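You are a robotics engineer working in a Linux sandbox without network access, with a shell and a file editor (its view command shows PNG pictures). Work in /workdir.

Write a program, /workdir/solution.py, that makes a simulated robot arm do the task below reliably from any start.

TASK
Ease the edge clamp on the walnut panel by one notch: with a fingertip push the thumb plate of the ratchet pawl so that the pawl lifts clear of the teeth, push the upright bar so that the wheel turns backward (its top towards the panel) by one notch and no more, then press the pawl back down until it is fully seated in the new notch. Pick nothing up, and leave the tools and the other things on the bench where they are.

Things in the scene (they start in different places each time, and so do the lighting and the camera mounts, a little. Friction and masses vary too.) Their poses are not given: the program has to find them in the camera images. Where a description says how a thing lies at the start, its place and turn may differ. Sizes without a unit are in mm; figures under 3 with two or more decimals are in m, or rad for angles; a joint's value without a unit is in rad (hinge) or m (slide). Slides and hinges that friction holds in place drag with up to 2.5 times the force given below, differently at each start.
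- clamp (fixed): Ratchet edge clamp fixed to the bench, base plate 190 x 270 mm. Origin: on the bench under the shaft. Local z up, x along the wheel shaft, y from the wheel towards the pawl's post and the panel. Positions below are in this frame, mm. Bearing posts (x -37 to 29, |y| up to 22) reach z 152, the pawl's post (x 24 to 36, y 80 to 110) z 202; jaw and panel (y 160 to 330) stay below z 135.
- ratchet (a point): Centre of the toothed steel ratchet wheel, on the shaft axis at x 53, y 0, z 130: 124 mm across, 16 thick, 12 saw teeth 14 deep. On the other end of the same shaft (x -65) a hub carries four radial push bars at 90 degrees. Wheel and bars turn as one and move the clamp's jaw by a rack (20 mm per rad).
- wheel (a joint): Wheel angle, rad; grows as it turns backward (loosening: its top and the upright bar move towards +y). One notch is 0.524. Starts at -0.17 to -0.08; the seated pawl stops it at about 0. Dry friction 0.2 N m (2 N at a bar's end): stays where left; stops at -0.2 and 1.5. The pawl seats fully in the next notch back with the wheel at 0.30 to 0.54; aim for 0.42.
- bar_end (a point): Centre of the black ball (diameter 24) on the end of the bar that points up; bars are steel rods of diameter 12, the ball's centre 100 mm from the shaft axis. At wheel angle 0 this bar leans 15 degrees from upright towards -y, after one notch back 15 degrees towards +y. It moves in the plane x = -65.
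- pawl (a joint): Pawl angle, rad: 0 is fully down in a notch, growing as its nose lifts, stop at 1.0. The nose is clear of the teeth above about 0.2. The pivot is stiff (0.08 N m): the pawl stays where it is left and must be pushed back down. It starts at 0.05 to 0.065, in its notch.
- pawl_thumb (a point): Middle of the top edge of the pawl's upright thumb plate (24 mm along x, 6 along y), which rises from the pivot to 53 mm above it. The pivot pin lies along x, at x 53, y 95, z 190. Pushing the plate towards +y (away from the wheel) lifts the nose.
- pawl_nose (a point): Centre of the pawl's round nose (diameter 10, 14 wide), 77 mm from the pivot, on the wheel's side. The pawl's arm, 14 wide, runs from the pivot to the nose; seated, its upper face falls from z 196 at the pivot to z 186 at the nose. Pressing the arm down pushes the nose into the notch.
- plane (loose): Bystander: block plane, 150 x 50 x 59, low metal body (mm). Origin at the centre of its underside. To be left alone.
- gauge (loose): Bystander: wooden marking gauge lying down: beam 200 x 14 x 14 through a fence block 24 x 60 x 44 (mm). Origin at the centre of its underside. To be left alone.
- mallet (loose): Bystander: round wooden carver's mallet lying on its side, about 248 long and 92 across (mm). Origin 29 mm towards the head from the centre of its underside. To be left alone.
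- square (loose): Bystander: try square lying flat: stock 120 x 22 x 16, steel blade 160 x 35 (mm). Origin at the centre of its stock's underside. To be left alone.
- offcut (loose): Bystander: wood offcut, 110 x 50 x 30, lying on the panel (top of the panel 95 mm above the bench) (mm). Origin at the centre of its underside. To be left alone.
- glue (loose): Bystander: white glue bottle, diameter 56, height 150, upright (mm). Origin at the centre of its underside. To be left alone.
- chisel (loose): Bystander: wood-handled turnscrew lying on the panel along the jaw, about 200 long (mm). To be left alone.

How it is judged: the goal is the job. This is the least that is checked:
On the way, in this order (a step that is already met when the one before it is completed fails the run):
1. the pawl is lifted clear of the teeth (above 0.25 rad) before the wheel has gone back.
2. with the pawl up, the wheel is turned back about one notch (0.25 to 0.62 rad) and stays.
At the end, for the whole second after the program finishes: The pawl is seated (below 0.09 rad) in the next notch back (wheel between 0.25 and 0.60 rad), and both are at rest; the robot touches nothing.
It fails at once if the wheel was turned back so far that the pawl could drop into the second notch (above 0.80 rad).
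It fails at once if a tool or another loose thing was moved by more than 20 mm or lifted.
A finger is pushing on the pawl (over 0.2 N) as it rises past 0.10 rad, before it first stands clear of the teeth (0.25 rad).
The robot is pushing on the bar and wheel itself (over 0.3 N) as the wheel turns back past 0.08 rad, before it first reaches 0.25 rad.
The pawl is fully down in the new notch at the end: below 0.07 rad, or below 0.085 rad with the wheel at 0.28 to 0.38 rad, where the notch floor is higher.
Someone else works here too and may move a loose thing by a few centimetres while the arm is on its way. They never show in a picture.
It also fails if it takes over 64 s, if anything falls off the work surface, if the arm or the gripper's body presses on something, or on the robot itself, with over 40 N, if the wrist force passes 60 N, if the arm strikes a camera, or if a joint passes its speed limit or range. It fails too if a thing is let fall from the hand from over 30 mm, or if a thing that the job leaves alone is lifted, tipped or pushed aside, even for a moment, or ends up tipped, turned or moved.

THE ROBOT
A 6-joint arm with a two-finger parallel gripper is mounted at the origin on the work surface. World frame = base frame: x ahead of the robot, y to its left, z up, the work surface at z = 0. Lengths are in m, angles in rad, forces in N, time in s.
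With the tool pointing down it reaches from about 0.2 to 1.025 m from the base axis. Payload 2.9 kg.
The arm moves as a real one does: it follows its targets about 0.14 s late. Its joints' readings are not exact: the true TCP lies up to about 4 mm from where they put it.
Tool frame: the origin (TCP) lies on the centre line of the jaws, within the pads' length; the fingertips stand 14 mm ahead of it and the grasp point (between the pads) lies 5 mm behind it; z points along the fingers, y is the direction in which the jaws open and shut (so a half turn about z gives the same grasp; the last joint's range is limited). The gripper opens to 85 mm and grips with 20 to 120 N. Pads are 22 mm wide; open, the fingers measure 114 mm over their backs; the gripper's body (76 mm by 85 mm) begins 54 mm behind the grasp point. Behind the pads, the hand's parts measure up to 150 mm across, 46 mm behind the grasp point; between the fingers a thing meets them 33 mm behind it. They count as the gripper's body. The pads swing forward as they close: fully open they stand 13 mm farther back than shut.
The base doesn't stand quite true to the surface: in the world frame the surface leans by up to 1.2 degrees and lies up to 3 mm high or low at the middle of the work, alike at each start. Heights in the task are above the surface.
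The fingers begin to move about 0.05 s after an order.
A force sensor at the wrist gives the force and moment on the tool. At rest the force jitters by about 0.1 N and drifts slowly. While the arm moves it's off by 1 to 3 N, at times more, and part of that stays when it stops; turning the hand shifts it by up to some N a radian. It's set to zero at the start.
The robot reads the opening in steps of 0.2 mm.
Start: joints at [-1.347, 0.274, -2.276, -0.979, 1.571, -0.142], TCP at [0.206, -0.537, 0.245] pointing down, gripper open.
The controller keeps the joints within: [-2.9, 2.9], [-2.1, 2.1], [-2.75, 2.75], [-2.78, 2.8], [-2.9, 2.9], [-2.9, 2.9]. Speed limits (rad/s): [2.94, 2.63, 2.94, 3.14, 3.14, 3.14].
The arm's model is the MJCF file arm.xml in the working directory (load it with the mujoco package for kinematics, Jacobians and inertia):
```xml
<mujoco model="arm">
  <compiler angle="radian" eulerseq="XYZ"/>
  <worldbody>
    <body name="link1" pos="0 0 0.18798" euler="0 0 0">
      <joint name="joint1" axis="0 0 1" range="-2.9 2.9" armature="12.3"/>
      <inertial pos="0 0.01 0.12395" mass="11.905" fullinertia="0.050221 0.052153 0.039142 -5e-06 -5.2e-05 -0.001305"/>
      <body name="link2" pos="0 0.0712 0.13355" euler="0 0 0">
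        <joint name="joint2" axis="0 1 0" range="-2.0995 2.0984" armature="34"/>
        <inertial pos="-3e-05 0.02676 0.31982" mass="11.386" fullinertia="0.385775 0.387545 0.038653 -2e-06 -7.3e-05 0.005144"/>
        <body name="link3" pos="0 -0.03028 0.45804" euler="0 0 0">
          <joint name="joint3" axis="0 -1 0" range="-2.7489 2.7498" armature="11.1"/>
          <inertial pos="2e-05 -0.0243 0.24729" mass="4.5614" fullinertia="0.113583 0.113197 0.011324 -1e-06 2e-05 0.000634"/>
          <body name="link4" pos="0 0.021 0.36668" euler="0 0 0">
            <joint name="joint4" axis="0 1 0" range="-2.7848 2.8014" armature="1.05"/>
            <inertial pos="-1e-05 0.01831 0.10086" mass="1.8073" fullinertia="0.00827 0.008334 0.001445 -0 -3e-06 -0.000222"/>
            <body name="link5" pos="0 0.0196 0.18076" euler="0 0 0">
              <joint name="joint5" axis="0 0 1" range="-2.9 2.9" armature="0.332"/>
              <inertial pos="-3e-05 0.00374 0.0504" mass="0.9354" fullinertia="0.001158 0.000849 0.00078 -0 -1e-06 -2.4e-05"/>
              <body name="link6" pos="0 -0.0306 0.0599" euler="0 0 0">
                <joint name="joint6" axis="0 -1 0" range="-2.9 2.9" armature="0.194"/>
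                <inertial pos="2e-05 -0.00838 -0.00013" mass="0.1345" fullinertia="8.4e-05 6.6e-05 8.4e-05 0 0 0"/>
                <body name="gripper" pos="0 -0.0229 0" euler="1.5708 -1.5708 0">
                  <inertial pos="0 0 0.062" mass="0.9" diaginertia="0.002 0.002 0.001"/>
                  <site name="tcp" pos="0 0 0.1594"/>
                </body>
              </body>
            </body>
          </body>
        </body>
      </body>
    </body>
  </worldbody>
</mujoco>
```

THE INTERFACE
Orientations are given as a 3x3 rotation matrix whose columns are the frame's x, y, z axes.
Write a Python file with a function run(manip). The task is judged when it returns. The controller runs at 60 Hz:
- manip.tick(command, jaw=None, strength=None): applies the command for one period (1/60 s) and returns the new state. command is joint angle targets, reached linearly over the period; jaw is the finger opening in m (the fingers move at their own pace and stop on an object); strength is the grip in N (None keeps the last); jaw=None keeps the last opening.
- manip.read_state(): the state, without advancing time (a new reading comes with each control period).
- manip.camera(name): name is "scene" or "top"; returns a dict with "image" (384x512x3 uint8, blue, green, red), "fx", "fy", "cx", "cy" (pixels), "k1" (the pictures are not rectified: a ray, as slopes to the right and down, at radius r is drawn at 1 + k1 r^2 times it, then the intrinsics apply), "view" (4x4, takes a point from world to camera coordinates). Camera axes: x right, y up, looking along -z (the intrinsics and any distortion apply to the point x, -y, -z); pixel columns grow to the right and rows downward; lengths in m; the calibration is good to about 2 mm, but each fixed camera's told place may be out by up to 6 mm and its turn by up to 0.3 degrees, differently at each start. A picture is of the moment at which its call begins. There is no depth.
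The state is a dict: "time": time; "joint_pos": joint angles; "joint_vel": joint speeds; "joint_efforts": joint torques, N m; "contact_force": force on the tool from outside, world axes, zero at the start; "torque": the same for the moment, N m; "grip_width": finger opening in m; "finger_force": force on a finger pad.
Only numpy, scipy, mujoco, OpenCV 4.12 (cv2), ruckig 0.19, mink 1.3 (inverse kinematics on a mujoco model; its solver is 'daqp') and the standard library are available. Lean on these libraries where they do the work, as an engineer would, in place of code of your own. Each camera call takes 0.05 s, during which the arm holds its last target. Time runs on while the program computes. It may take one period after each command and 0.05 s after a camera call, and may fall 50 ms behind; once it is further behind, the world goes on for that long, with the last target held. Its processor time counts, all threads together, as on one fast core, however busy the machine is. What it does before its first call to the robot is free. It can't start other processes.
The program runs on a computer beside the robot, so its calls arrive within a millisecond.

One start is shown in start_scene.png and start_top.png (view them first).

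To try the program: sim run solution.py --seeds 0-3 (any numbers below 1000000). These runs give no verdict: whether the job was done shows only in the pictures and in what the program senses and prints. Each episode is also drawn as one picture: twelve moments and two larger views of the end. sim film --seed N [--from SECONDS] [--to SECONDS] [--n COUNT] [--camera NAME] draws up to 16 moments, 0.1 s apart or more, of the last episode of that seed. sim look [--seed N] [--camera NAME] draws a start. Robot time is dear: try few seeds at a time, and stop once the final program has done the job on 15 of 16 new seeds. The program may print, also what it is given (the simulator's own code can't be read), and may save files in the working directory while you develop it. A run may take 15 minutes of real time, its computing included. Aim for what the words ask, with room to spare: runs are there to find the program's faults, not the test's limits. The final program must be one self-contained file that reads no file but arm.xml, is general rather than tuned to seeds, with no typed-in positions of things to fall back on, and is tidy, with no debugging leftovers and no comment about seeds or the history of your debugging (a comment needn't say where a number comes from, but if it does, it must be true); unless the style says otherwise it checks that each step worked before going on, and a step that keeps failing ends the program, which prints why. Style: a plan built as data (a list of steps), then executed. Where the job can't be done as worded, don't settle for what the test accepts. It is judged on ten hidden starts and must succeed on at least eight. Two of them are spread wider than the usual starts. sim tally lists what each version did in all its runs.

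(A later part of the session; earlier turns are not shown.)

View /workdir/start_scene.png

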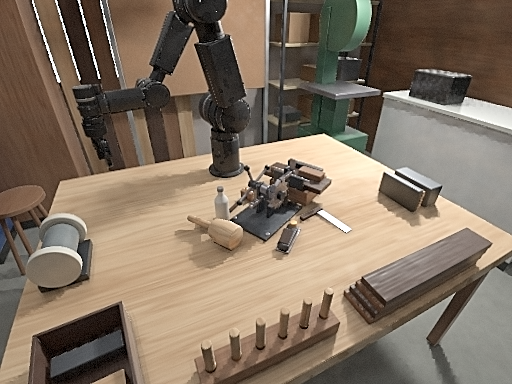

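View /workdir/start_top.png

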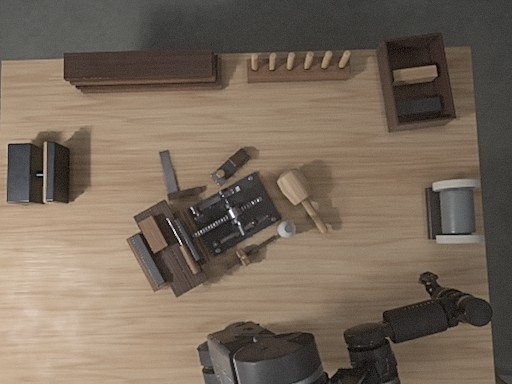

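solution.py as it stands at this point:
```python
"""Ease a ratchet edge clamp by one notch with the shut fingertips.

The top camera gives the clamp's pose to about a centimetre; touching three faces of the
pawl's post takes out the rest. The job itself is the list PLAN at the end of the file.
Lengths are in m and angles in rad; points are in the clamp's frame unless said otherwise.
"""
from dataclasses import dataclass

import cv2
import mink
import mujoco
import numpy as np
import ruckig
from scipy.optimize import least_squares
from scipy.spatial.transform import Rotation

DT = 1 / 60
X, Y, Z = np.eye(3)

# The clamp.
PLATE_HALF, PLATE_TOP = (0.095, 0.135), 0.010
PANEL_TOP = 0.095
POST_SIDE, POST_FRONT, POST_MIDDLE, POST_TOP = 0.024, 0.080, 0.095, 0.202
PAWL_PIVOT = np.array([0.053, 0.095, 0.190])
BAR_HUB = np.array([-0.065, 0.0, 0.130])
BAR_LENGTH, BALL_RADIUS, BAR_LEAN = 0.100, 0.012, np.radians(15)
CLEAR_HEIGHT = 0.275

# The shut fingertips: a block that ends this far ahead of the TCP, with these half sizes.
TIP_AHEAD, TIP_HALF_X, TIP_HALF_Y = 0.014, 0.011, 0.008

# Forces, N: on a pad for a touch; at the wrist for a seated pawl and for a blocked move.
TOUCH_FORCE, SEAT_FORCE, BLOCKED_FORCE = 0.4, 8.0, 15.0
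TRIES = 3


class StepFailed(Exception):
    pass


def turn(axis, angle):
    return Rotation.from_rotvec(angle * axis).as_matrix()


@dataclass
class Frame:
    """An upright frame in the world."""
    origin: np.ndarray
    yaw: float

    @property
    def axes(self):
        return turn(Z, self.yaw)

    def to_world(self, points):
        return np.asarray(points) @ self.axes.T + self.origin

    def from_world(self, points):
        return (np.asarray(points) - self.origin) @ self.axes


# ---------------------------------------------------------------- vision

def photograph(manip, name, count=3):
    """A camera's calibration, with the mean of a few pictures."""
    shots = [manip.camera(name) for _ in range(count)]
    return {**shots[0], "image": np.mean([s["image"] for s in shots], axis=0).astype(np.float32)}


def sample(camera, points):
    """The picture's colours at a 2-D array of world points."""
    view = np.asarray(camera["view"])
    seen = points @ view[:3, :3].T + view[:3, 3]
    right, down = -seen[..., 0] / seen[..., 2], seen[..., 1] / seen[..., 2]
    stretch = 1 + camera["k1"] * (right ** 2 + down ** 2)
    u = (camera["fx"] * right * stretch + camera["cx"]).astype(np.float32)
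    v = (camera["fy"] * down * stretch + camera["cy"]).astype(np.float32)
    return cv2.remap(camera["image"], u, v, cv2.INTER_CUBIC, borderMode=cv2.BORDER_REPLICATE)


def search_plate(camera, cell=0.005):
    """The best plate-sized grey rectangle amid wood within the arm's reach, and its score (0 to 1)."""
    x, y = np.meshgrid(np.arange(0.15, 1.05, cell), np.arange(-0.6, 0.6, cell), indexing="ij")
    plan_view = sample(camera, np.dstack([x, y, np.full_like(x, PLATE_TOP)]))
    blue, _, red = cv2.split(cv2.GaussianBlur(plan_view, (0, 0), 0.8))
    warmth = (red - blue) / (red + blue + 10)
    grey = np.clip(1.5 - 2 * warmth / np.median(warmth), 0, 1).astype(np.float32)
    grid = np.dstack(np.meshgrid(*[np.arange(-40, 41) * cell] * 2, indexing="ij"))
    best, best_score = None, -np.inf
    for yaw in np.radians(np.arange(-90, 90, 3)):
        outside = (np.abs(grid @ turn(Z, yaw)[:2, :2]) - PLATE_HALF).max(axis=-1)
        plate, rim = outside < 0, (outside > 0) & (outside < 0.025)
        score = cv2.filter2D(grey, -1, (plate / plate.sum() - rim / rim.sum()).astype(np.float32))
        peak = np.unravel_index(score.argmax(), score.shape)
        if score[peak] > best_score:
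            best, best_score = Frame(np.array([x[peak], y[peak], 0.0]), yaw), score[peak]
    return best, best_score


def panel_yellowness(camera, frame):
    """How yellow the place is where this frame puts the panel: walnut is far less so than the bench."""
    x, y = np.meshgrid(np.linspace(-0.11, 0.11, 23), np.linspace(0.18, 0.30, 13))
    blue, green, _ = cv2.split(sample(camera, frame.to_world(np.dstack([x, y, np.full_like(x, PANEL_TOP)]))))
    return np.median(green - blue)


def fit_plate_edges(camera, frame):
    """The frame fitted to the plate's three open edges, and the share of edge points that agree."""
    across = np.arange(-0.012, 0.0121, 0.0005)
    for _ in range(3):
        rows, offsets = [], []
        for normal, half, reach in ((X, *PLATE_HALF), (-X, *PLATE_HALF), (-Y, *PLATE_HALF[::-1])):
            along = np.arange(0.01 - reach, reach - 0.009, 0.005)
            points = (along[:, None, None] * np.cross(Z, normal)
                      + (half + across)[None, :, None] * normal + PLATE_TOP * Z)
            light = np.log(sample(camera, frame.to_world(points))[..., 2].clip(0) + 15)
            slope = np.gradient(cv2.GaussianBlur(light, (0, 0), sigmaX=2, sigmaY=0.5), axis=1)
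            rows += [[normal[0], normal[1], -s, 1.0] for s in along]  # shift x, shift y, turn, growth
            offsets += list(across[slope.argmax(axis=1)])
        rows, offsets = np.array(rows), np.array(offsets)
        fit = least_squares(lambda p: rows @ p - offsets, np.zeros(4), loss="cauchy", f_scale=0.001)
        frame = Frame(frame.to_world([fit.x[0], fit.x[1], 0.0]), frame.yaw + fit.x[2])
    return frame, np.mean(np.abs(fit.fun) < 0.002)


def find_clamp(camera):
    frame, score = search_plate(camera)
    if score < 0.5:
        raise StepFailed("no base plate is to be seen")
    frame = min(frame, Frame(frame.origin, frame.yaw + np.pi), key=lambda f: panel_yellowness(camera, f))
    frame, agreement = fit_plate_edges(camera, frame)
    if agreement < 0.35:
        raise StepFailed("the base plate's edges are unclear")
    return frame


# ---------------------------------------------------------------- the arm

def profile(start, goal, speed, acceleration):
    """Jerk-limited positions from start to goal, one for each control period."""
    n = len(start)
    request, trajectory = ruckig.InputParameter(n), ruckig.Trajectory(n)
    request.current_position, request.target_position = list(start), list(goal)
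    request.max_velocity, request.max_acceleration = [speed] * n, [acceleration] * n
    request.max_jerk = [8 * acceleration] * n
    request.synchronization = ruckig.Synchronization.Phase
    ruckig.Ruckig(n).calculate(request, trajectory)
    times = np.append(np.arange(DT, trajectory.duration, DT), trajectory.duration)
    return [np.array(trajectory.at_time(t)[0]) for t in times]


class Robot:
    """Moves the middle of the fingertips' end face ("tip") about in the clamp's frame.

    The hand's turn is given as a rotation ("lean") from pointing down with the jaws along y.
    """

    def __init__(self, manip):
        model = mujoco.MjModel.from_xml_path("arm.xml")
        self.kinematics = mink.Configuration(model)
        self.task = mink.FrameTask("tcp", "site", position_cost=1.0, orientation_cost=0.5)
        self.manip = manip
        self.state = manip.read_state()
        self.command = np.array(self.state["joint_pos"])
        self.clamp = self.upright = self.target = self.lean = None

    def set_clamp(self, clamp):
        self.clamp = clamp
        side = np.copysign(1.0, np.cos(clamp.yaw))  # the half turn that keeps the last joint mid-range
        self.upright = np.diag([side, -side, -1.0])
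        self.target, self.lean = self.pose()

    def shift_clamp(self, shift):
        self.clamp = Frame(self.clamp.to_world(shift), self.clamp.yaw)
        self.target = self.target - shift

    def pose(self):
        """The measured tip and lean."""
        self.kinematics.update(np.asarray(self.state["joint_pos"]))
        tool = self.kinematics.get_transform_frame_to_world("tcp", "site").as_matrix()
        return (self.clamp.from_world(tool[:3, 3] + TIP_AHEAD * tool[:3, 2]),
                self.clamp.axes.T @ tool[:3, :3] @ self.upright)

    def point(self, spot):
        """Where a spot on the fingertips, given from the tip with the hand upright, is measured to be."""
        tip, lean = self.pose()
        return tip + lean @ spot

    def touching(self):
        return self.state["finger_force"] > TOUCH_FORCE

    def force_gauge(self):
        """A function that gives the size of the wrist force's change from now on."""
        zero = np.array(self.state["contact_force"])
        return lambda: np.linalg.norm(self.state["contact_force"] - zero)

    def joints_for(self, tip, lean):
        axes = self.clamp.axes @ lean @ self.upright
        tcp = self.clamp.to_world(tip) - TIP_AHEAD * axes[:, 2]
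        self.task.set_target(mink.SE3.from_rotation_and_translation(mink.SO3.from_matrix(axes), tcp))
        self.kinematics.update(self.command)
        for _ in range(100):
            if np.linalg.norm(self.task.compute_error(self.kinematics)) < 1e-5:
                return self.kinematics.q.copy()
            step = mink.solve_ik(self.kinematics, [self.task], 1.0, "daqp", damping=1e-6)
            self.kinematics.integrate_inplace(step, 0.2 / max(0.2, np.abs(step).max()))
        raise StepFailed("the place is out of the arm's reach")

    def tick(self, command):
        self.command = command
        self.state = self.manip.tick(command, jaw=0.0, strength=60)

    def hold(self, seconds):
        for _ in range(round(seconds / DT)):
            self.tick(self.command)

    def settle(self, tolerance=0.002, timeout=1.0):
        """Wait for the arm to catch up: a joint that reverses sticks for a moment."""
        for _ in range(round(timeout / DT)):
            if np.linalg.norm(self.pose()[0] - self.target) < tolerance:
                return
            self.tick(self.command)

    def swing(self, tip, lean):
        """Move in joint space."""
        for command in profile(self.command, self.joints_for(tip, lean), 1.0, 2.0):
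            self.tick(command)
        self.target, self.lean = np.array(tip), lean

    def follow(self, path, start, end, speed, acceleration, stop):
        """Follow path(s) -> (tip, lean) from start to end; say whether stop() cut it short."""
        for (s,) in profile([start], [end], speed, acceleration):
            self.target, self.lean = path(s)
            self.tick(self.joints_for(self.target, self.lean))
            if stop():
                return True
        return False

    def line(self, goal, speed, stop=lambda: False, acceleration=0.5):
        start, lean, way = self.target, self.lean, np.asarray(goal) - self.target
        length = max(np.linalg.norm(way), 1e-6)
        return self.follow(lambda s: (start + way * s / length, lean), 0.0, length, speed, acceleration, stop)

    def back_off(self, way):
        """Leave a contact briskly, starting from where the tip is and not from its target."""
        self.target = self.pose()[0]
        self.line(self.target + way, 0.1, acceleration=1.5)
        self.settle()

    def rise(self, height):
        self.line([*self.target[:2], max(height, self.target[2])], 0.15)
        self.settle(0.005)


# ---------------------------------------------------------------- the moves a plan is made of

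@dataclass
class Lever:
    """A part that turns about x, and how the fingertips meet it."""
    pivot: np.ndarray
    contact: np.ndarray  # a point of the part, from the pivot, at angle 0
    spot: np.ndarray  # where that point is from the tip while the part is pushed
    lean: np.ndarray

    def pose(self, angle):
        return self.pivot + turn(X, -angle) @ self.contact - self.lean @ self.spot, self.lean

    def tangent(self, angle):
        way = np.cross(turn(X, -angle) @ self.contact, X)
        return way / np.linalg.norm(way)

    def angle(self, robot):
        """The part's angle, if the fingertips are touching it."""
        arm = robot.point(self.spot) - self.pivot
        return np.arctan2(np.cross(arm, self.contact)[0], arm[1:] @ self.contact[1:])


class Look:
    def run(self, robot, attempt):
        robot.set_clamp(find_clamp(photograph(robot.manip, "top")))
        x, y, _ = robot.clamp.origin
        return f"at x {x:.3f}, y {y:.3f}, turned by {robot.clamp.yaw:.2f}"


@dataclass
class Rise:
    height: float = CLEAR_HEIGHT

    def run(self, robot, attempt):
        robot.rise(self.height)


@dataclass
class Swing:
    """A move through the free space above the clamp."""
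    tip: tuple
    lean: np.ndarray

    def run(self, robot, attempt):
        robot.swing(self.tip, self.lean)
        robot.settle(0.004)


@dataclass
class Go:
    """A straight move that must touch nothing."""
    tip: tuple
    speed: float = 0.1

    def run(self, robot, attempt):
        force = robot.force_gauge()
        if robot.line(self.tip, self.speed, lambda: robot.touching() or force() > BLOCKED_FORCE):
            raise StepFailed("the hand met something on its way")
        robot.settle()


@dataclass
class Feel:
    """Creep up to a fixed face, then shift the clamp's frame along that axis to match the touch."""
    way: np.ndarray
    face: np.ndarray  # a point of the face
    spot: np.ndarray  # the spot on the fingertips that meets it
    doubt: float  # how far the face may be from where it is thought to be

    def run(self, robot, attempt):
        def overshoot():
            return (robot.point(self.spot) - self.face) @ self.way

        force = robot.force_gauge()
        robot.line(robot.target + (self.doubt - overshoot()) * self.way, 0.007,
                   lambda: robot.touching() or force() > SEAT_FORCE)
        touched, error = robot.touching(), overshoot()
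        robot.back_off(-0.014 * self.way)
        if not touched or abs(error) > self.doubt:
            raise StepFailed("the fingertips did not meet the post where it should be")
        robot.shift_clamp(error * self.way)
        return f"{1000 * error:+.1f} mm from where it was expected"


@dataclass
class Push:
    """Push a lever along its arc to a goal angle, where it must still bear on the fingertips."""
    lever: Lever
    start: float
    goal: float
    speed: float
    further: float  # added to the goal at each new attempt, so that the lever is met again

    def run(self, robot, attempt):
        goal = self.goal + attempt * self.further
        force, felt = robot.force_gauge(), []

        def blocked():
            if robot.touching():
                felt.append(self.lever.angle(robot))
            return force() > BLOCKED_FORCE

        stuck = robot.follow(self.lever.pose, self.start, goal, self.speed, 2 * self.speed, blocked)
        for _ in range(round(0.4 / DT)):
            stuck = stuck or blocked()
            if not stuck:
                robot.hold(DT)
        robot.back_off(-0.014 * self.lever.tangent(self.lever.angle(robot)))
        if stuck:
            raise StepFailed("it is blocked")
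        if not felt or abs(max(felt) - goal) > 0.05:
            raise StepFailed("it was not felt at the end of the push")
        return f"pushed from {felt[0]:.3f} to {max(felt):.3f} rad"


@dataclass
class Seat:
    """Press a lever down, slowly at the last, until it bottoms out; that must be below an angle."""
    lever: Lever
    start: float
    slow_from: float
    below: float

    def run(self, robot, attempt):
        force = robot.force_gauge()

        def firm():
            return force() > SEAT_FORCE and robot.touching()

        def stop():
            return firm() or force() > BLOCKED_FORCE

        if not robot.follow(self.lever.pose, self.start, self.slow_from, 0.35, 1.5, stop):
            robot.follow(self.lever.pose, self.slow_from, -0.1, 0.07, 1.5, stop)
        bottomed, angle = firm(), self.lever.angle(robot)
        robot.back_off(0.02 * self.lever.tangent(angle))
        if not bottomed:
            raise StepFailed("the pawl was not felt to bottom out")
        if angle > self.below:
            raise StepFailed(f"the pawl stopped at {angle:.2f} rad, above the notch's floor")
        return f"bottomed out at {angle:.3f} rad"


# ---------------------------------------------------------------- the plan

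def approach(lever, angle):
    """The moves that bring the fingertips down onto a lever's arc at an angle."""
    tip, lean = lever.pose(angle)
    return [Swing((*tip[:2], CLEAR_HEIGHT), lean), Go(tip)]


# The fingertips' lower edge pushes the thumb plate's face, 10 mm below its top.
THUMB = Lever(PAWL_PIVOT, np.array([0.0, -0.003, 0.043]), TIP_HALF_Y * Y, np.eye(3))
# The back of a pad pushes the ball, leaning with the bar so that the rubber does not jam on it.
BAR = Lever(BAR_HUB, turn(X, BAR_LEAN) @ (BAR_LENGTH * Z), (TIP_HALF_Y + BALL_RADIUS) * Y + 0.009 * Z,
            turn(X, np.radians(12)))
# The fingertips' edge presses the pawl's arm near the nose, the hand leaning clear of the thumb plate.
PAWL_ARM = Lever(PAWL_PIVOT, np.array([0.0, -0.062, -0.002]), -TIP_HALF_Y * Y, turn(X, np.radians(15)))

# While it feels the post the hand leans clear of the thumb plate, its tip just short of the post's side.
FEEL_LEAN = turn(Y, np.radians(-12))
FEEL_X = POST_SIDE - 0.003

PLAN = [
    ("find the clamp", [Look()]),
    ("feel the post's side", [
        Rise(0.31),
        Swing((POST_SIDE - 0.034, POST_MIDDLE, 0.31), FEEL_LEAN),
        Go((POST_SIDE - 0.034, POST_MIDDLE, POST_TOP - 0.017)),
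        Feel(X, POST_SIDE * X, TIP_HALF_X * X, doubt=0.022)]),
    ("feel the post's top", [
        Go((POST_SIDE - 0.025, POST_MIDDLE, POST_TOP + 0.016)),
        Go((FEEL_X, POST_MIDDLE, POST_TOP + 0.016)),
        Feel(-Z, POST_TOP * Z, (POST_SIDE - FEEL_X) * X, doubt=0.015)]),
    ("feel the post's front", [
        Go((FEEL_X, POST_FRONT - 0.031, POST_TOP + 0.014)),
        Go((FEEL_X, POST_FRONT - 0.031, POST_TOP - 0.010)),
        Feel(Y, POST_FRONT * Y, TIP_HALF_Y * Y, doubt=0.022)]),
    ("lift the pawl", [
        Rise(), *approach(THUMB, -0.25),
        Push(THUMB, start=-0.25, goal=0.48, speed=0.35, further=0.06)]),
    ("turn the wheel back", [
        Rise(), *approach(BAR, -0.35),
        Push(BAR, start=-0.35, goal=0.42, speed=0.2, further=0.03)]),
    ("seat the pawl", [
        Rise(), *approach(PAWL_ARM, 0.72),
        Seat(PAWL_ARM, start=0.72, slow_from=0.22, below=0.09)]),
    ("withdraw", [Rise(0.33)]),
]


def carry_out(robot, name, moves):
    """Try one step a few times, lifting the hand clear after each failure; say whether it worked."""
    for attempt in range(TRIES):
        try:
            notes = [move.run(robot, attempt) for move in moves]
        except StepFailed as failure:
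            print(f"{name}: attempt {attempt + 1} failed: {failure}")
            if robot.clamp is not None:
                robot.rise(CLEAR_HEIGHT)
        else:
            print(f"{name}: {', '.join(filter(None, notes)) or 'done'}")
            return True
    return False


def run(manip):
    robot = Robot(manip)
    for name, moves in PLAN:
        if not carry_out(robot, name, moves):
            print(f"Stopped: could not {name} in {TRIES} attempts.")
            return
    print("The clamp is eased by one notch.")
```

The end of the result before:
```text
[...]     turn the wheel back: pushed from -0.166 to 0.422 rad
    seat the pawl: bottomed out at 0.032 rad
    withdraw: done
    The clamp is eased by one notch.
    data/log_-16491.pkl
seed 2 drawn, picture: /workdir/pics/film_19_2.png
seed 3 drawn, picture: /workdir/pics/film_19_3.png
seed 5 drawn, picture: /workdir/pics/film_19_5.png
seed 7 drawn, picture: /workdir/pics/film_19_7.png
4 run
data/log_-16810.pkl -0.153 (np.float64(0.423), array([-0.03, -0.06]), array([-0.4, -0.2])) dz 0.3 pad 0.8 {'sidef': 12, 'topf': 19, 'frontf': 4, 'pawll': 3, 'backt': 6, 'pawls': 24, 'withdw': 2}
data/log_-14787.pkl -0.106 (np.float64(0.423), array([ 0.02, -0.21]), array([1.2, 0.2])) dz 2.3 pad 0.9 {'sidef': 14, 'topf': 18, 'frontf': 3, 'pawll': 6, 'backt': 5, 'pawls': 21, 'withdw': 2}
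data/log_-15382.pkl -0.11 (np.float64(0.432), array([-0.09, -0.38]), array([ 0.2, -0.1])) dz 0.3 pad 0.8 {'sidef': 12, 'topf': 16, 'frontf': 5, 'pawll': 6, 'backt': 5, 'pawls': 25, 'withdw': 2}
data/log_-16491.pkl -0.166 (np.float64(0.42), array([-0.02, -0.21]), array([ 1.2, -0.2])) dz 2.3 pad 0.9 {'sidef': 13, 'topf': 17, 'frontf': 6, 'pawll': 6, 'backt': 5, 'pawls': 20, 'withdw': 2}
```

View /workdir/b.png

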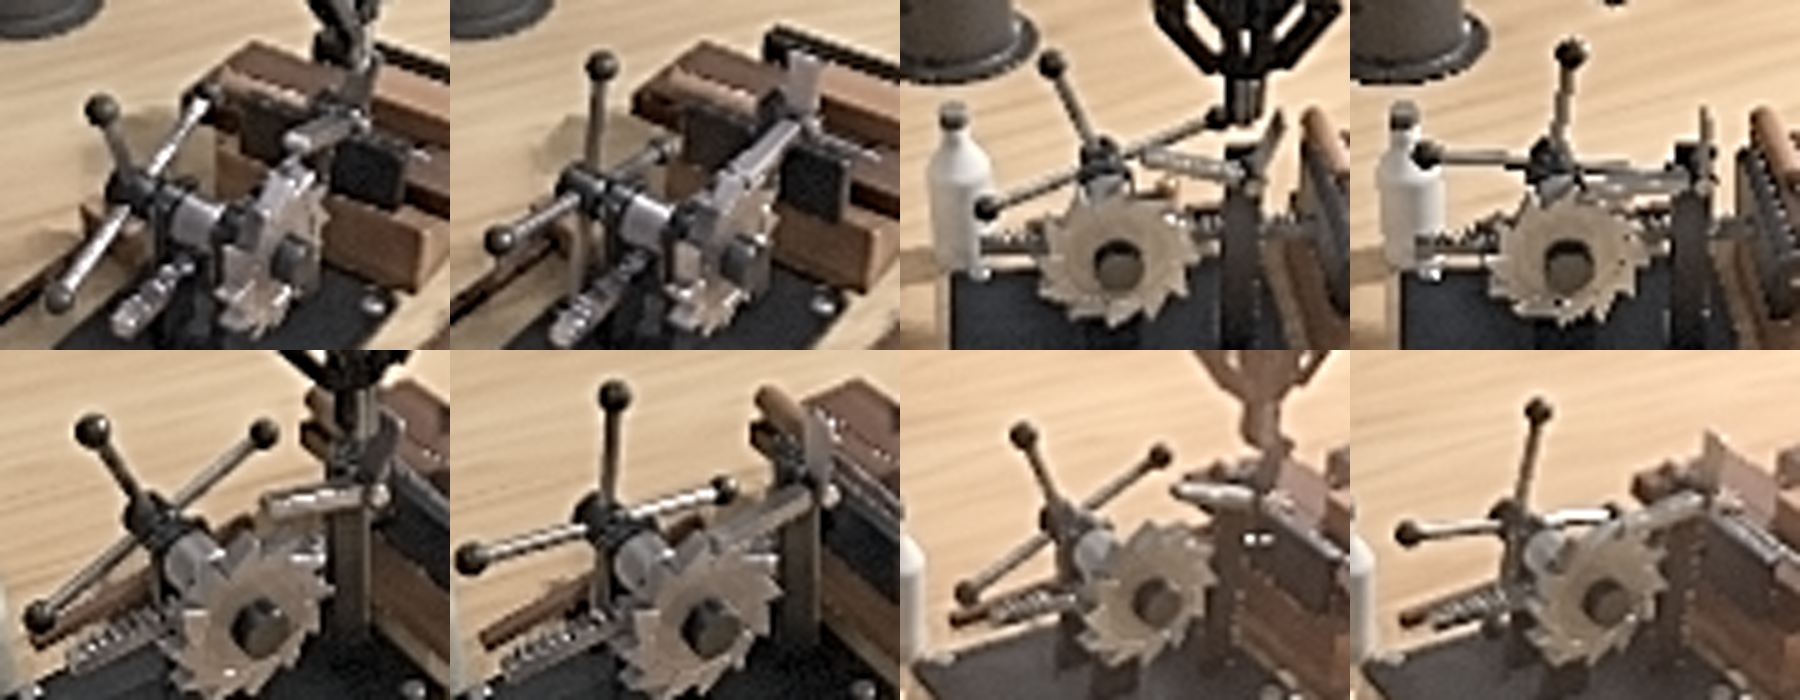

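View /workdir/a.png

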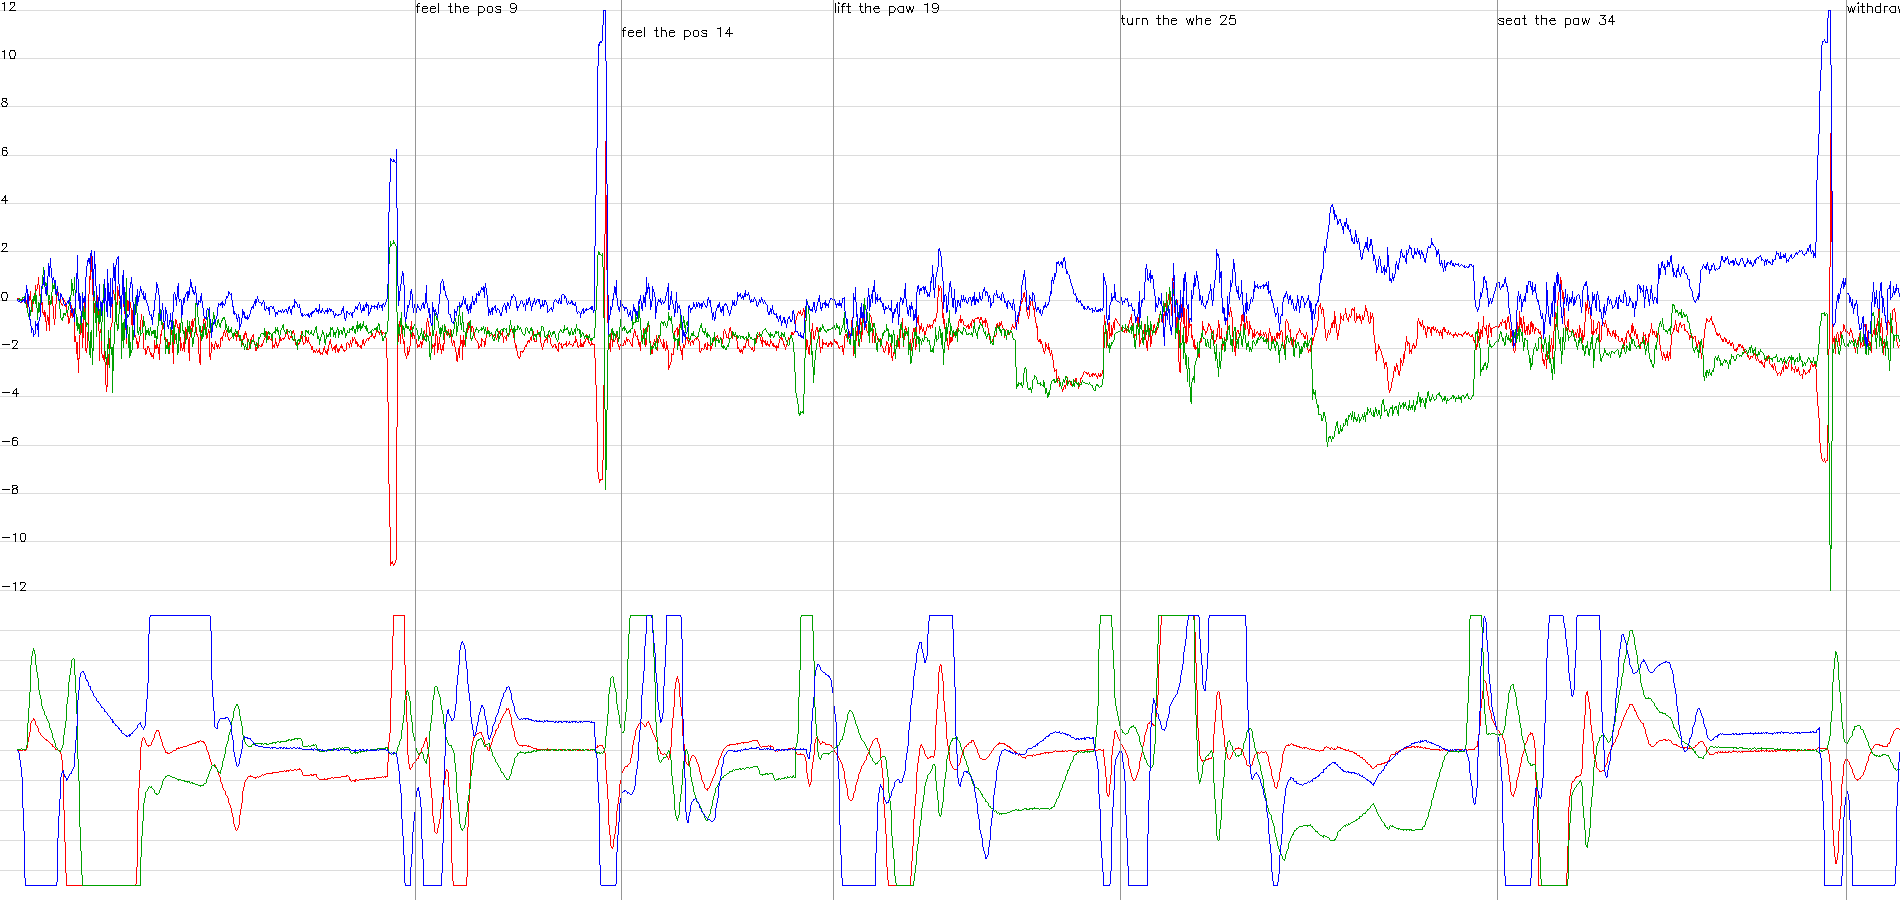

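```bash
cd /workdir; sed -i 's/TOUCH_FORCE, SEAT_FORCE, BLOCKED_FORCE = 0.4, 8.0, 15.0/TOUCH_FORCE, FIRM_FORCE, BLOCKED_FORCE = 0.3, 10.0, 15.0/; s/SEAT_FORCE/FIRM_FORCE/g; s/at the wrist for a seated pawl and for a blocked move/at the wrist for a firm contact and for a blocked move/; s/below=0.09/below=0.07/' solution.py
cat > off.py <<'E'
from solution import *
import solution,vis,glob,pickle,itertools
for fn in glob.glob('data/log*'):
    rows,_=pickle.load(open(fn,'rb'));f=np.array([r[1]['finger_force'] for r in rows]);print('pad free',f[:330].max(),np.mean(f==0))
for i in range(12):
    c=vis.load(i)['top'];f,s=search_plate(c)
    uv=vis.project(c,f.to_world([0,0,.01])).astype(int);c['image']=c['image'].copy()
    cv2.circle(c['image'],tuple(map(int,uv)),48,np.median(c['image'].reshape(-1,3),0).tolist(),-1)
    g,s2=search_plate(c);print(round(s,2),'rival',round(s2,2),g.origin.round(2))
class M:
    def read_state(s): return {'joint_pos':np.array([-1.347, 0.274, -2.276, -0.979, 1.571, -0.142])}
Q=[]
for x,y,yaw in itertools.product((.4,.55,.75),(-.35,0,.3),(-1,0,1)):
    r=Robot(M());r.set_clamp(Frame(np.array([x,y,0]),yaw))
    r.command=r.joints_for([*r.target[:2],.31],r.lean)
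    for tip,lean in [((0,.095,.31),FEEL_LEAN),((0,.095,.185),FEEL_LEAN),THUMB.pose(.5),BAR.pose(-.35),BAR.pose(.42),PAWL_ARM.pose(0)]:
        r.command=r.joints_for(tip,lean);Q.append(r.command)
print(np.min(Q,0).round(2),np.max(Q,0).round(2))
E
python off.py; sim look --seed 100 --camera top
```

```text
pad free 0.0 0.7581324148488328
pad free 0.0 0.7517619420516837
pad free 0.0 0.7471839799749687
pad free 0.0 0.7597049689440993
0.87 rival 0.2 [0.59 0.08 0.  ]
0.85 rival 0.44 [1.04 0.24 0.  ]
0.87 rival 0.21 [0.63 0.21 0.  ]
0.8 rival 0.17 [ 0.59 -0.    0.  ]
0.86 rival 0.19 [0.67 0.16 0.  ]
0.84 rival 0.15 [0.85 0.56 0.  ]
0.87 rival 0.13 [0.53 0.22 0.  ]
0.87 rival 0.25 [0.51 0.4  0.  ]
0.89 rival 0.22 [0.45 0.28 0.  ]
0.81 rival 0.17 [0.45 0.15 0.  ]
0.84 rival 0.14 [0.71 0.02 0.  ]
0.83 rival 0.29 [0.53 0.36 0.  ]
picture: /workdir/pics/look_1.png
Traceback (most recent call last):
  File "/workdir/off.py", line 17, in <module>
    r.command=r.joints_for(tip,lean);Q.append(r.command)
              ~~~~~~~~~~~~^^^^^^^^^^
  File "/workdir/solution.py", line 207, in joints_for
    raise StepFailed("the place is out of the arm's reach")
solution.StepFailed: the place is out of the arm's reach
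```

```bash
cd /workdir; cat > off.py <<'E'
from solution import *
import itertools
class M:
    def read_state(s): return {'joint_pos':np.array([-1.347, 0.274, -2.276, -0.979, 1.571, -0.142])}
Q=[]
for x,y,yaw in itertools.product((.4,.55,.75),(-.35,0,.3),(-1,-.5,0,.5,1)):
    r=Robot(M());r.set_clamp(Frame(np.array([x,y,0]),yaw))
    r.command=r.joints_for([*r.target[:2],.31],r.lean)
    for k,(tip,lean) in enumerate([((0,.095,.31),FEEL_LEAN),((0,.095,.185),FEEL_LEAN),THUMB.pose(.5),BAR.pose(-.35),BAR.pose(.42),PAWL_ARM.pose(0)]):
        try: r.command=r.joints_for(tip,lean);Q.append(r.command)
        except StepFailed: print(x,y,yaw,k,r.kinematics.q.round(2),np.linalg.norm(r.task.compute_error(r.kinematics)));break
print(np.min(Q,0).round(2),np.max(Q,0).round(2))
E
python off.py
```

```text
0.4 0 -1 3 [-0.37 -0.57 -2.75 -0.63  1.73  0.62] 0.1312882668922842
0.4 0 -0.5 1 [ 0.06  0.46 -2.75 -1.81  1.46  0.55] 0.006630333029441253
0.4 0 0 1 [ 0.07  0.35 -2.75 -1.69  1.55  0.07] 0.06530255232217032
0.4 0 0.5 0 [-0.07 -0.46 -2.75 -0.89  1.68 -0.56] 0.0019249325529928645
0.4 0 1 1 [-0.23 -0.26 -2.75 -0.89  1.76 -1.24] 0.1184128922886317
0.4 0.3 -1 3 [ 0.64  0.35 -2.75 -1.71  1.55  1.64] 0.03376500839089574
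0.4 0.3 -0.5 3 [ 0.46  0.19 -2.75 -1.49  1.68  0.97] 0.0622457149437979
0.4 0.3 0 3 [ 0.28  0.11 -2.75 -1.32  1.77  0.28] 0.032569845138846296
0.55 0 -1 3 [-0.22  0.33 -2.75 -1.65  1.72  0.79] 0.00709755180635609
[-1.14 -0.67 -2.74 -1.85  1.36 -2.05] [ 0.71  0.91 -1.02 -0.16  1.83  1.57]
```

```bash
cd /workdir; cat > cap2.py <<'E'
exec(open('solution.py').read())
def run(manip):
    c=photograph(manip,'top',1);f,s=search_plate(c);y=[panel_yellowness(c,Frame(f.origin,f.yaw+k*np.pi)) for k in(0,1)];g,a=fit_plate_edges(c,f)
    print('P %.3f %.3f %.2f score %.2f agree %.2f yel %.0f %.0f'%(*g.origin[:2],g.yaw,s,a,*y))
E
sim run cap2.py --seeds 12-41 | grep -E '^seed.*ran|  P ' | paste - - | awk '{$3=$4=$5="";print}' | cut -c1-150
```

```text
seed 12:    0.07 s of it while the program computed) P 0.563 0.153 -0.25 score 0.83 agree 0.80 yel 7 23
seed 13:    0.12 s of it while the program computed) P 0.498 -0.239 -0.20 score 0.85 agree 0.79 yel 8 21
seed 14:    0.1 s of it while the program computed) P 0.520 -0.005 0.58 score 0.87 agree 0.77 yel 6 21
seed 15:    0.11 s of it while the program computed) P 0.589 -0.003 -0.02 score 0.86 agree 0.67 yel 10 24
seed 16:    0.1 s of it while the program computed) P 0.536 -0.177 -0.13 score 0.85 agree 0.81 yel 9 25
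seed 17:    0.15 s of it while the program computed) P 0.531 -0.091 -0.06 score 0.85 agree 0.89 yel 9 20
seed 18:    0.12 s of it while the program computed) P 0.547 0.037 -0.06 score 0.89 agree 0.74 yel 8 23
seed 19:    0.12 s of it while the program computed) P 0.550 0.054 -0.29 score 0.84 agree 0.90 yel 8 20
seed 20:    0.07 s of it while the program computed) P 0.563 -0.142 0.16 score 0.83 agree 0.79 yel 6 20
seed 21:    0.09 s of it while the program computed) P 0.509 0.020 -0.40 score 0.88 agree 0.73 yel 9 19
seed 22:    0.18 s of it while the program computed) P 0.451 -0.191 -0.03 score 0.89 agree 0.79 yel 7 18
seed 23:    0.13 s of it while the program computed) P 0.619 0.113 0.26 score 0.76 agree 0.80 yel 7 24
seed 24:    0.1 s of it while the program computed) P 0.483 -0.156 0.11 score 0.83 agree 0.92 yel 6 22
seed 25:    0.1 s of it while the program computed) P 0.558 -0.276 0.10 score 0.74 agree 0.80 yel 9 21
seed 26:    0.12 s of it while the program computed) P 0.483 -0.082 0.16 score 0.86 agree 0.80 yel 7 22
seed 27:    0.14 s of it while the program computed) P 0.575 -0.146 -0.14 score 0.86 agree 0.59 yel 8 19
seed 28:    0.11 s of it while the program computed) P 0.597 0.028 -0.03 score 0.89 agree 0.67 yel 8 19
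seed 29:    0.12 s of it while the program computed) P 0.516 -0.161 -0.11 score 0.84 agree 0.91 yel 7 19
seed 30:    0.13 s of it while the program computed) P 0.629 0.013 0.31 score 0.83 agree 0.62 yel 8 25
seed 31:    0.12 s of it while the program computed) P 0.536 -0.166 -0.15 score 0.85 agree 0.76 yel 8 21
seed 32:    0.09 s of it while the program computed) P 0.530 -0.078 -0.01 score 0.91 agree 0.89 yel 8 20
seed 33:    0.11 s of it while the program computed) P 0.543 -0.110 -0.10 score 0.87 agree 0.85 yel 9 23
seed 34:    0.1 s of it while the program computed) P 0.461 0.010 0.48 score 0.78 agree 0.92 yel 8 21
seed 35:    0.11 s of it while the program computed) P 0.527 -0.177 -0.47 score 0.86 agree 0.69 yel 10 18
seed 36:    0.2 s of it while the program computed) P 0.566 0.016 0.14 score 0.84 agree 0.77 yel 7 21
seed 37:    0.12 s of it while the program computed) P 0.581 -0.094 0.41 score 0.86 agree 0.91 yel 9 21
seed 38:    0.1 s of it while the program computed) P 0.664 -0.126 0.47 score 0.83 agree 0.67 yel 9 24
seed 39:    0.1 s of it while the program computed) P 0.555 0.025 -0.24 score 0.86 agree 0.79 yel 7 20
seed 40:    0.1 s of it while the program computed) P 0.517 0.047 -0.50 score 0.86 agree 0.70 yel 9 22
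seed 41:    0.08 s of it while the program computed) P 0.554 -0.049 0.41 score 0.80 agree 0.75 yel 7 23
```

```bash
cd /workdir; python - <<'E'
s=open('solution.py').read()
def rep(a,b):
    global s
    assert s.count(a)==1,a
    s=s.replace(a,b)
rep("The job itself is the list PLAN at the end of the file.","build_plan then lays out the job as a list of steps.")
rep("from dataclasses import dataclass\n","from dataclasses import dataclass, replace\n")
rep("TRIES = 3\n","""# Room kept from the joints' limits: always, and where there is a choice of posture.
LEAST_JOINT_ROOM, GOOD_JOINT_ROOM = 0.02, 0.08
TRIES = 3
""")
rep('''        self.kinematics = mink.Configuration(model)
''','''        self.joint_range = model.jnt_range.copy()
        self.limits = [mink.ConfigurationLimit(model, min_distance_from_limits=LEAST_JOINT_ROOM)]
        self.kinematics = mink.Configuration(model)
''')
rep('''"daqp", damping=1e-6)''','''"daqp", damping=1e-6, limits=self.limits)''')
rep("for _ in range(100):","for _ in range(50):")
rep('''    def tick(self, command):
''','''    def has_room(self, tip, lean):
        try:
            joints = self.joints_for(tip, lean)
        except StepFailed:
            return False
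        return np.abs(self.joint_range - joints[:, None]).min() > GOOD_JOINT_ROOM

    def tick(self, command):
''')
i=s.index("def approach(lever, angle):");j=s.index("def carry_out(")
s=s[:i]+'''# The fingertips' lower edge pushes the thumb plate's face, 10 mm below its top.
THUMB = Lever(PAWL_PIVOT, np.array([0.0, -0.003, 0.043]), TIP_HALF_Y * Y, np.eye(3))
# The back of a pad pushes the ball, leaning with the bar so that the rubber does not jam on it.
BAR = Lever(BAR_HUB, turn(X, BAR_LEAN) @ (BAR_LENGTH * Z), (TIP_HALF_Y + BALL_RADIUS) * Y + 0.009 * Z,
            turn(X, np.radians(12)))
# The fingertips' edge presses the pawl's arm near the nose, the hand leaning clear of the thumb plate.
PAWL_ARM = Lever(PAWL_PIVOT, np.array([0.0, -0.062, -0.002]), -TIP_HALF_Y * Y, turn(X, np.radians(15)))


def choose_pitch(robot, degrees, poses):
    """The first pitch of the hand towards +x that leaves the joints room at all poses, else the last.

    Near the base the elbow folds to its limit; pitching the hand outwards unfolds it.
    """
    for pitch in np.radians(degrees):
        if all(robot.has_room(tip, lean @ turn(Y, pitch)) for tip, lean in poses):
            break
    return pitch


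def feel_post(robot):
    """The steps that touch the post's side, top and front, the hand pitched away from the thumb plate if it can be."""
    depth, inner_x = 0.015, POST_SIDE - 0.005
    beside = (POST_SIDE - 0.034, POST_MIDDLE, POST_TOP - depth)
    in_front = (inner_x, POST_FRONT - 0.031, POST_TOP - 0.008)
    pitch = choose_pitch(robot, (-12, -6, 0, 6), [(beside, np.eye(3)), (in_front, np.eye(3))])
    if pitch < 0:  # the tip's edge meets the post's side, the tip's face the post's top edge
        side_spot, top_spot = TIP_HALF_X * X, (POST_SIDE - inner_x) * X
    else:  # the pads' side meets the post's top edge, the tip's edge the post's top
        side_spot, top_spot = TIP_HALF_X * X + depth * Z, TIP_HALF_X * X
    return [
        ("feel the post's side", [
            Rise(0.31), Swing((*beside[:2], 0.31), turn(Y, pitch)), Go(beside),
            Feel(X, POST_SIDE * X, side_spot, doubt=0.022)]),
        ("feel the post's top", [
            Go((POST_SIDE - 0.025, POST_MIDDLE, POST_TOP + 0.016)), Go((inner_x, POST_MIDDLE, POST_TOP + 0.016)),
            Feel(-Z, POST_TOP * Z, top_spot, doubt=0.015)]),
        ("feel the post's front", [
            Go((*in_front[:2], POST_TOP + 0.014)), Go(in_front),
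            Feel(Y, POST_FRONT * Y, TIP_HALF_Y * Y, doubt=0.022)]),
    ]


def with_approach(move):
    """A lever's move, after those that bring the fingertips down from above onto the start of its arc."""
    tip, lean = move.lever.pose(move.start)
    return [Rise(), Swing((*tip[:2], CLEAR_HEIGHT), lean), Go(tip), move]


def pitched(robot, push, degrees):
    """A push with the hand's pitch chosen to suit the arm."""
    lever = push.lever
    pitch = choose_pitch(robot, degrees, [lever.pose(push.start), lever.pose(push.goal)])
    return replace(push, lever=replace(lever, lean=lever.lean @ turn(Y, pitch)))


def build_plan(robot):
    """The job, for a clamp that has been found, as a list of (name, moves)."""
    lift = Push(THUMB, start=-0.25, goal=0.48, speed=0.35, further=0.06)
    ease = Push(BAR, start=-0.35, goal=0.42, speed=0.2, further=0.03)
    seat = Seat(PAWL_ARM, start=0.72, slow_from=0.22, below=0.07)
    return [
        *feel_post(robot),
        ("lift the pawl", with_approach(pitched(robot, lift, (0, 10)))),
        ("turn the wheel back", with_approach(pitched(robot, ease, (0, 12, 25)))),
        ("seat the pawl", with_approach(seat)),
        ("withdraw", [Rise(0.33)]),
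    ]


'''+s[j:]
rep('''            return True
    return False


def run(manip):
    robot = Robot(manip)
    for name, moves in PLAN:
        if not carry_out(robot, name, moves):
            print(f"Stopped: could not {name} in {TRIES} attempts.")
            return
    print("The clamp is eased by one notch.")
''','''            return True
    print(f"Stopped: could not {name} in {TRIES} attempts.")
    return False


def run(manip):
    robot = Robot(manip)
    if not carry_out(robot, "find the clamp", [Look()]):
        return
    for name, moves in build_plan(robot):
        if not carry_out(robot, name, moves):
            return
    print("The clamp is eased by one notch.")
''')
open('solution.py','w').write(s)
E
cat > off.py <<'E'
from solution import *
import itertools,time
class M:
    def read_state(s): return {'joint_pos':np.array([-1.347, 0.274, -2.276, -0.979, 1.571, -0.142])}
def pit(l): return round(np.degrees(np.arcsin(-(l.T@np.eye(3))[2,0]*-1)))
for x,y,yaw in itertools.product((.40,.43,.46,.52,.72),(-.3,-.08,0,.2),(-.7,0,.7)):
    r=Robot(M());r.set_clamp(Frame(np.array([x,y,0]),yaw));t=time.process_time()
    plan=build_plan(r);t=time.process_time()-t;out=[];tip,lean=r.target,r.lean;low=[];room=9
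    try:
      for n,ms in plan:
        for m in ms:
            if isinstance(m,Rise): tip=[*tip[:2],max(tip[2],m.height)]
            elif isinstance(m,Swing):
                tip,lean=m.tip,m.lean;out.append(pit(lean));q=r.joints_for(tip,lean);zz=[]
                for a in np.linspace(0,1,20): r.state={'joint_pos':r.command+(q-r.command)*a};zz.append(r.pose()[0][2])
                low.append(round(min(zz)*1e3))
            elif isinstance(m,Go): tip=m.tip
            elif isinstance(m,Push): tip=m.lever.pose(m.goal)[0]
            elif isinstance(m,Seat): tip=m.lever.pose(0)[0]
            r.command=r.joints_for(tip,lean);room=min(room,np.abs(r.joint_range-r.command[:,None]).min())
      print(x,y,yaw,out,low,round(room,2),round(t,2))
    except StepFailed: print(x,y,yaw,out,'FAIL',n)
E
python off.py
```

```text
0.4 -0.3 -0.7 [-12, 0, 0, 0] [308, 271, 275, 275] 0.1 0.01
0.4 -0.3 0 [0, 0, 0, 0] [310, 275, 273, 275] 0.08 0.03
0.4 -0.3 0.7 [6] FAIL feel the post's side
0.4 -0.08 -0.7 [0, 0, 25, 0] [310, 275, 272, 267] 0.08 0.04
0.4 -0.08 0 [6, 0, 12, 0] [310, 275, 272, 274] 0.05 0.04
0.4 -0.08 0.7 [6] FAIL feel the post's side
0.4 0 -0.7 [0, 0, 25, 0] [310, 275, 275, 268] 0.03 0.03
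0.4 0 0 [6, 0, 12, 0] [310, 275, 274, 275] 0.08 0.04
0.4 0 0.7 [6] FAIL feel the post's side
0.4 0.2 -0.7 [-12, 0, 25] FAIL turn the wheel back
0.4 0.2 0 [-6, 0, 25, 0] [310, 274, 272, 267] 0.14 0.02
0.4 0.2 0.7 [6, 0, 12, 0] [310, 275, 272, 274] 0.14 0.03
0.43 -0.3 -0.7 [-12, 0, 0, 0] [307, 271, 275, 275] 0.17 0.01
0.43 -0.3 0 [0, 0, 0, 0] [310, 275, 273, 275] 0.15 0.01
0.43 -0.3 0.7 [6, 0, 0, 0] [310, 275, 275, 275] 0.08 0.01
0.43 -0.08 -0.7 [-6, 0, 25, 0] [310, 274, 273, 267] 0.12 0.02
0.43 -0.08 0 [6, 0, 12, 0] [310, 275, 272, 275] 0.12 0.01
0.43 -0.08 0.7 [6] FAIL feel the post's side
0.43 0 -0.7 [-6, 0, 25, 0] [310, 275, 275, 268] 0.11 0.01
0.43 0 0 [6, 0, 12, 0] [310, 275, 274, 275] 0.15 0.02
0.43 0 0.7 [6] FAIL feel the post's side
0.43 0.2 -0.7 [-12, 0, 25, 0] [308, 273, 275, 272] 0.02 0.01
0.43 0.2 0 [-12, 0, 12, 0] [308, 272, 275, 275] 0.12 0.01
0.43 0.2 0.7 [0, 0, 0, 0] [310, 275, 275, 275] 0.1 0.01
0.46 -0.3 -0.7 [-12, 0, 0, 0] [307, 271, 275, 275] 0.22 0.0
0.46 -0.3 0 [-12, 0, 0, 0] [309, 272, 273, 275] 0.08 0.0
0.46 -0.3 0.7 [-6, 0, 0, 0] [310, 275, 275, 275] 0.1 0.01
0.46 -0.08 -0.7 [-12, 0, 25, 0] [308, 272, 273, 268] 0.13 0.01
0.46 -0.08 0 [0, 0, 0, 0] [310, 275, 275, 275] 0.1 0.01
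0.46 -0.08 0.7 [6, 0, 0, 0] [310, 275, 274, 275] 0.03 0.02
0.46 0 -0.7 [-12, 0, 25, 0] [308, 272, 275, 269] 0.14 0.01
0.46 0 0 [0, 0, 12, 0] [310, 275, 274, 275] 0.13 0.01
0.46 0 0.7 [6, 0, 0, 0] [310, 275, 273, 275] 0.05 0.02
0.46 0.2 -0.7 [-12, 0, 25, 0] [309, 273, 275, 271] 0.09 0.01
0.46 0.2 0 [-12, 0, 12, 0] [308, 272, 275, 275] 0.19 0.01
0.46 0.2 0.7 [-6, 0, 0, 0] [310, 274, 275, 275] 0.08 0.01
0.52 -0.3 -0.7 [-12, 0, 0, 0] [308, 272, 275, 275] 0.32 0.0
0.52 -0.3 0 [-12, 0, 0, 0] [308, 272, 273, 275] 0.23 0.0
0.52 -0.3 0.7 [-12, 0, 0, 0] [310, 274, 275, 275] 0.2 0.01
0.52 -0.08 -0.7 [-12, 0, 12, 0] [308, 272, 275, 275] 0.19 0.01
0.52 -0.08 0 [-12, 0, 0, 0] [308, 271, 275, 275] 0.11 0.0
0.52 -0.08 0.7 [0, 0, 0, 0] [310, 275, 274, 275] 0.11 0.01
0.52 0 -0.7 [-12, 0, 12, 0] [308, 272, 275, 275] 0.12 0.01
0.52 0 0 [-12, 0, 0, 0] [307, 271, 275, 275] 0.14 0.0
0.52 0 0.7 [0, 0, 0, 0] [310, 275, 273, 275] 0.12 0.01
0.52 0.2 -0.7 [-12, 0, 12, 0] [310, 273, 275, 275] 0.09 0.01
0.52 0.2 0 [-12, 0, 0, 0] [308, 272, 275, 275] 0.14 0.01
0.52 0.2 0.7 [-12, 0, 0, 0] [308, 272, 274, 275] 0.15 0.01
0.72 -0.3 -0.7 [-12, 0, 0, 0] [310, 273, 275, 275] 0.58 0.01
0.72 -0.3 0 [-12, 0, 0, 0] [310, 273, 274, 275] 0.58 0.01
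0.72 -0.3 0.7 [-12, 0, 0, 0] [310, 274, 274, 275] 0.58 0.01
0.72 -0.08 -0.7 [-12, 0, 0, 0] [310, 273, 275, 275] 0.51 0.01
0.72 -0.08 0 [-12, 0, 0, 0] [310, 272, 275, 275] 0.58 0.01
0.72 -0.08 0.7 [-12, 0, 0, 0] [310, 273, 273, 275] 0.53 0.01
0.72 0 -0.7 [-12, 0, 0, 0] [310, 273, 275, 275] 0.48 0.01
0.72 0 0 [-12, 0, 0, 0] [310, 272, 275, 275] 0.58 0.01
0.72 0 0.7 [-12, 0, 0, 0] [310, 273, 273, 275] 0.53 0.01
0.72 0.2 -0.7 [-12, 0, 0, 0] [310, 273, 275, 275] 0.52 0.01
0.72 0.2 0 [-12, 0, 0, 0] [310, 272, 275, 275] 0.58 0.01
0.72 0.2 0.7 [-12, 0, 0, 0] [310, 273, 274, 275] 0.58 0.01
```

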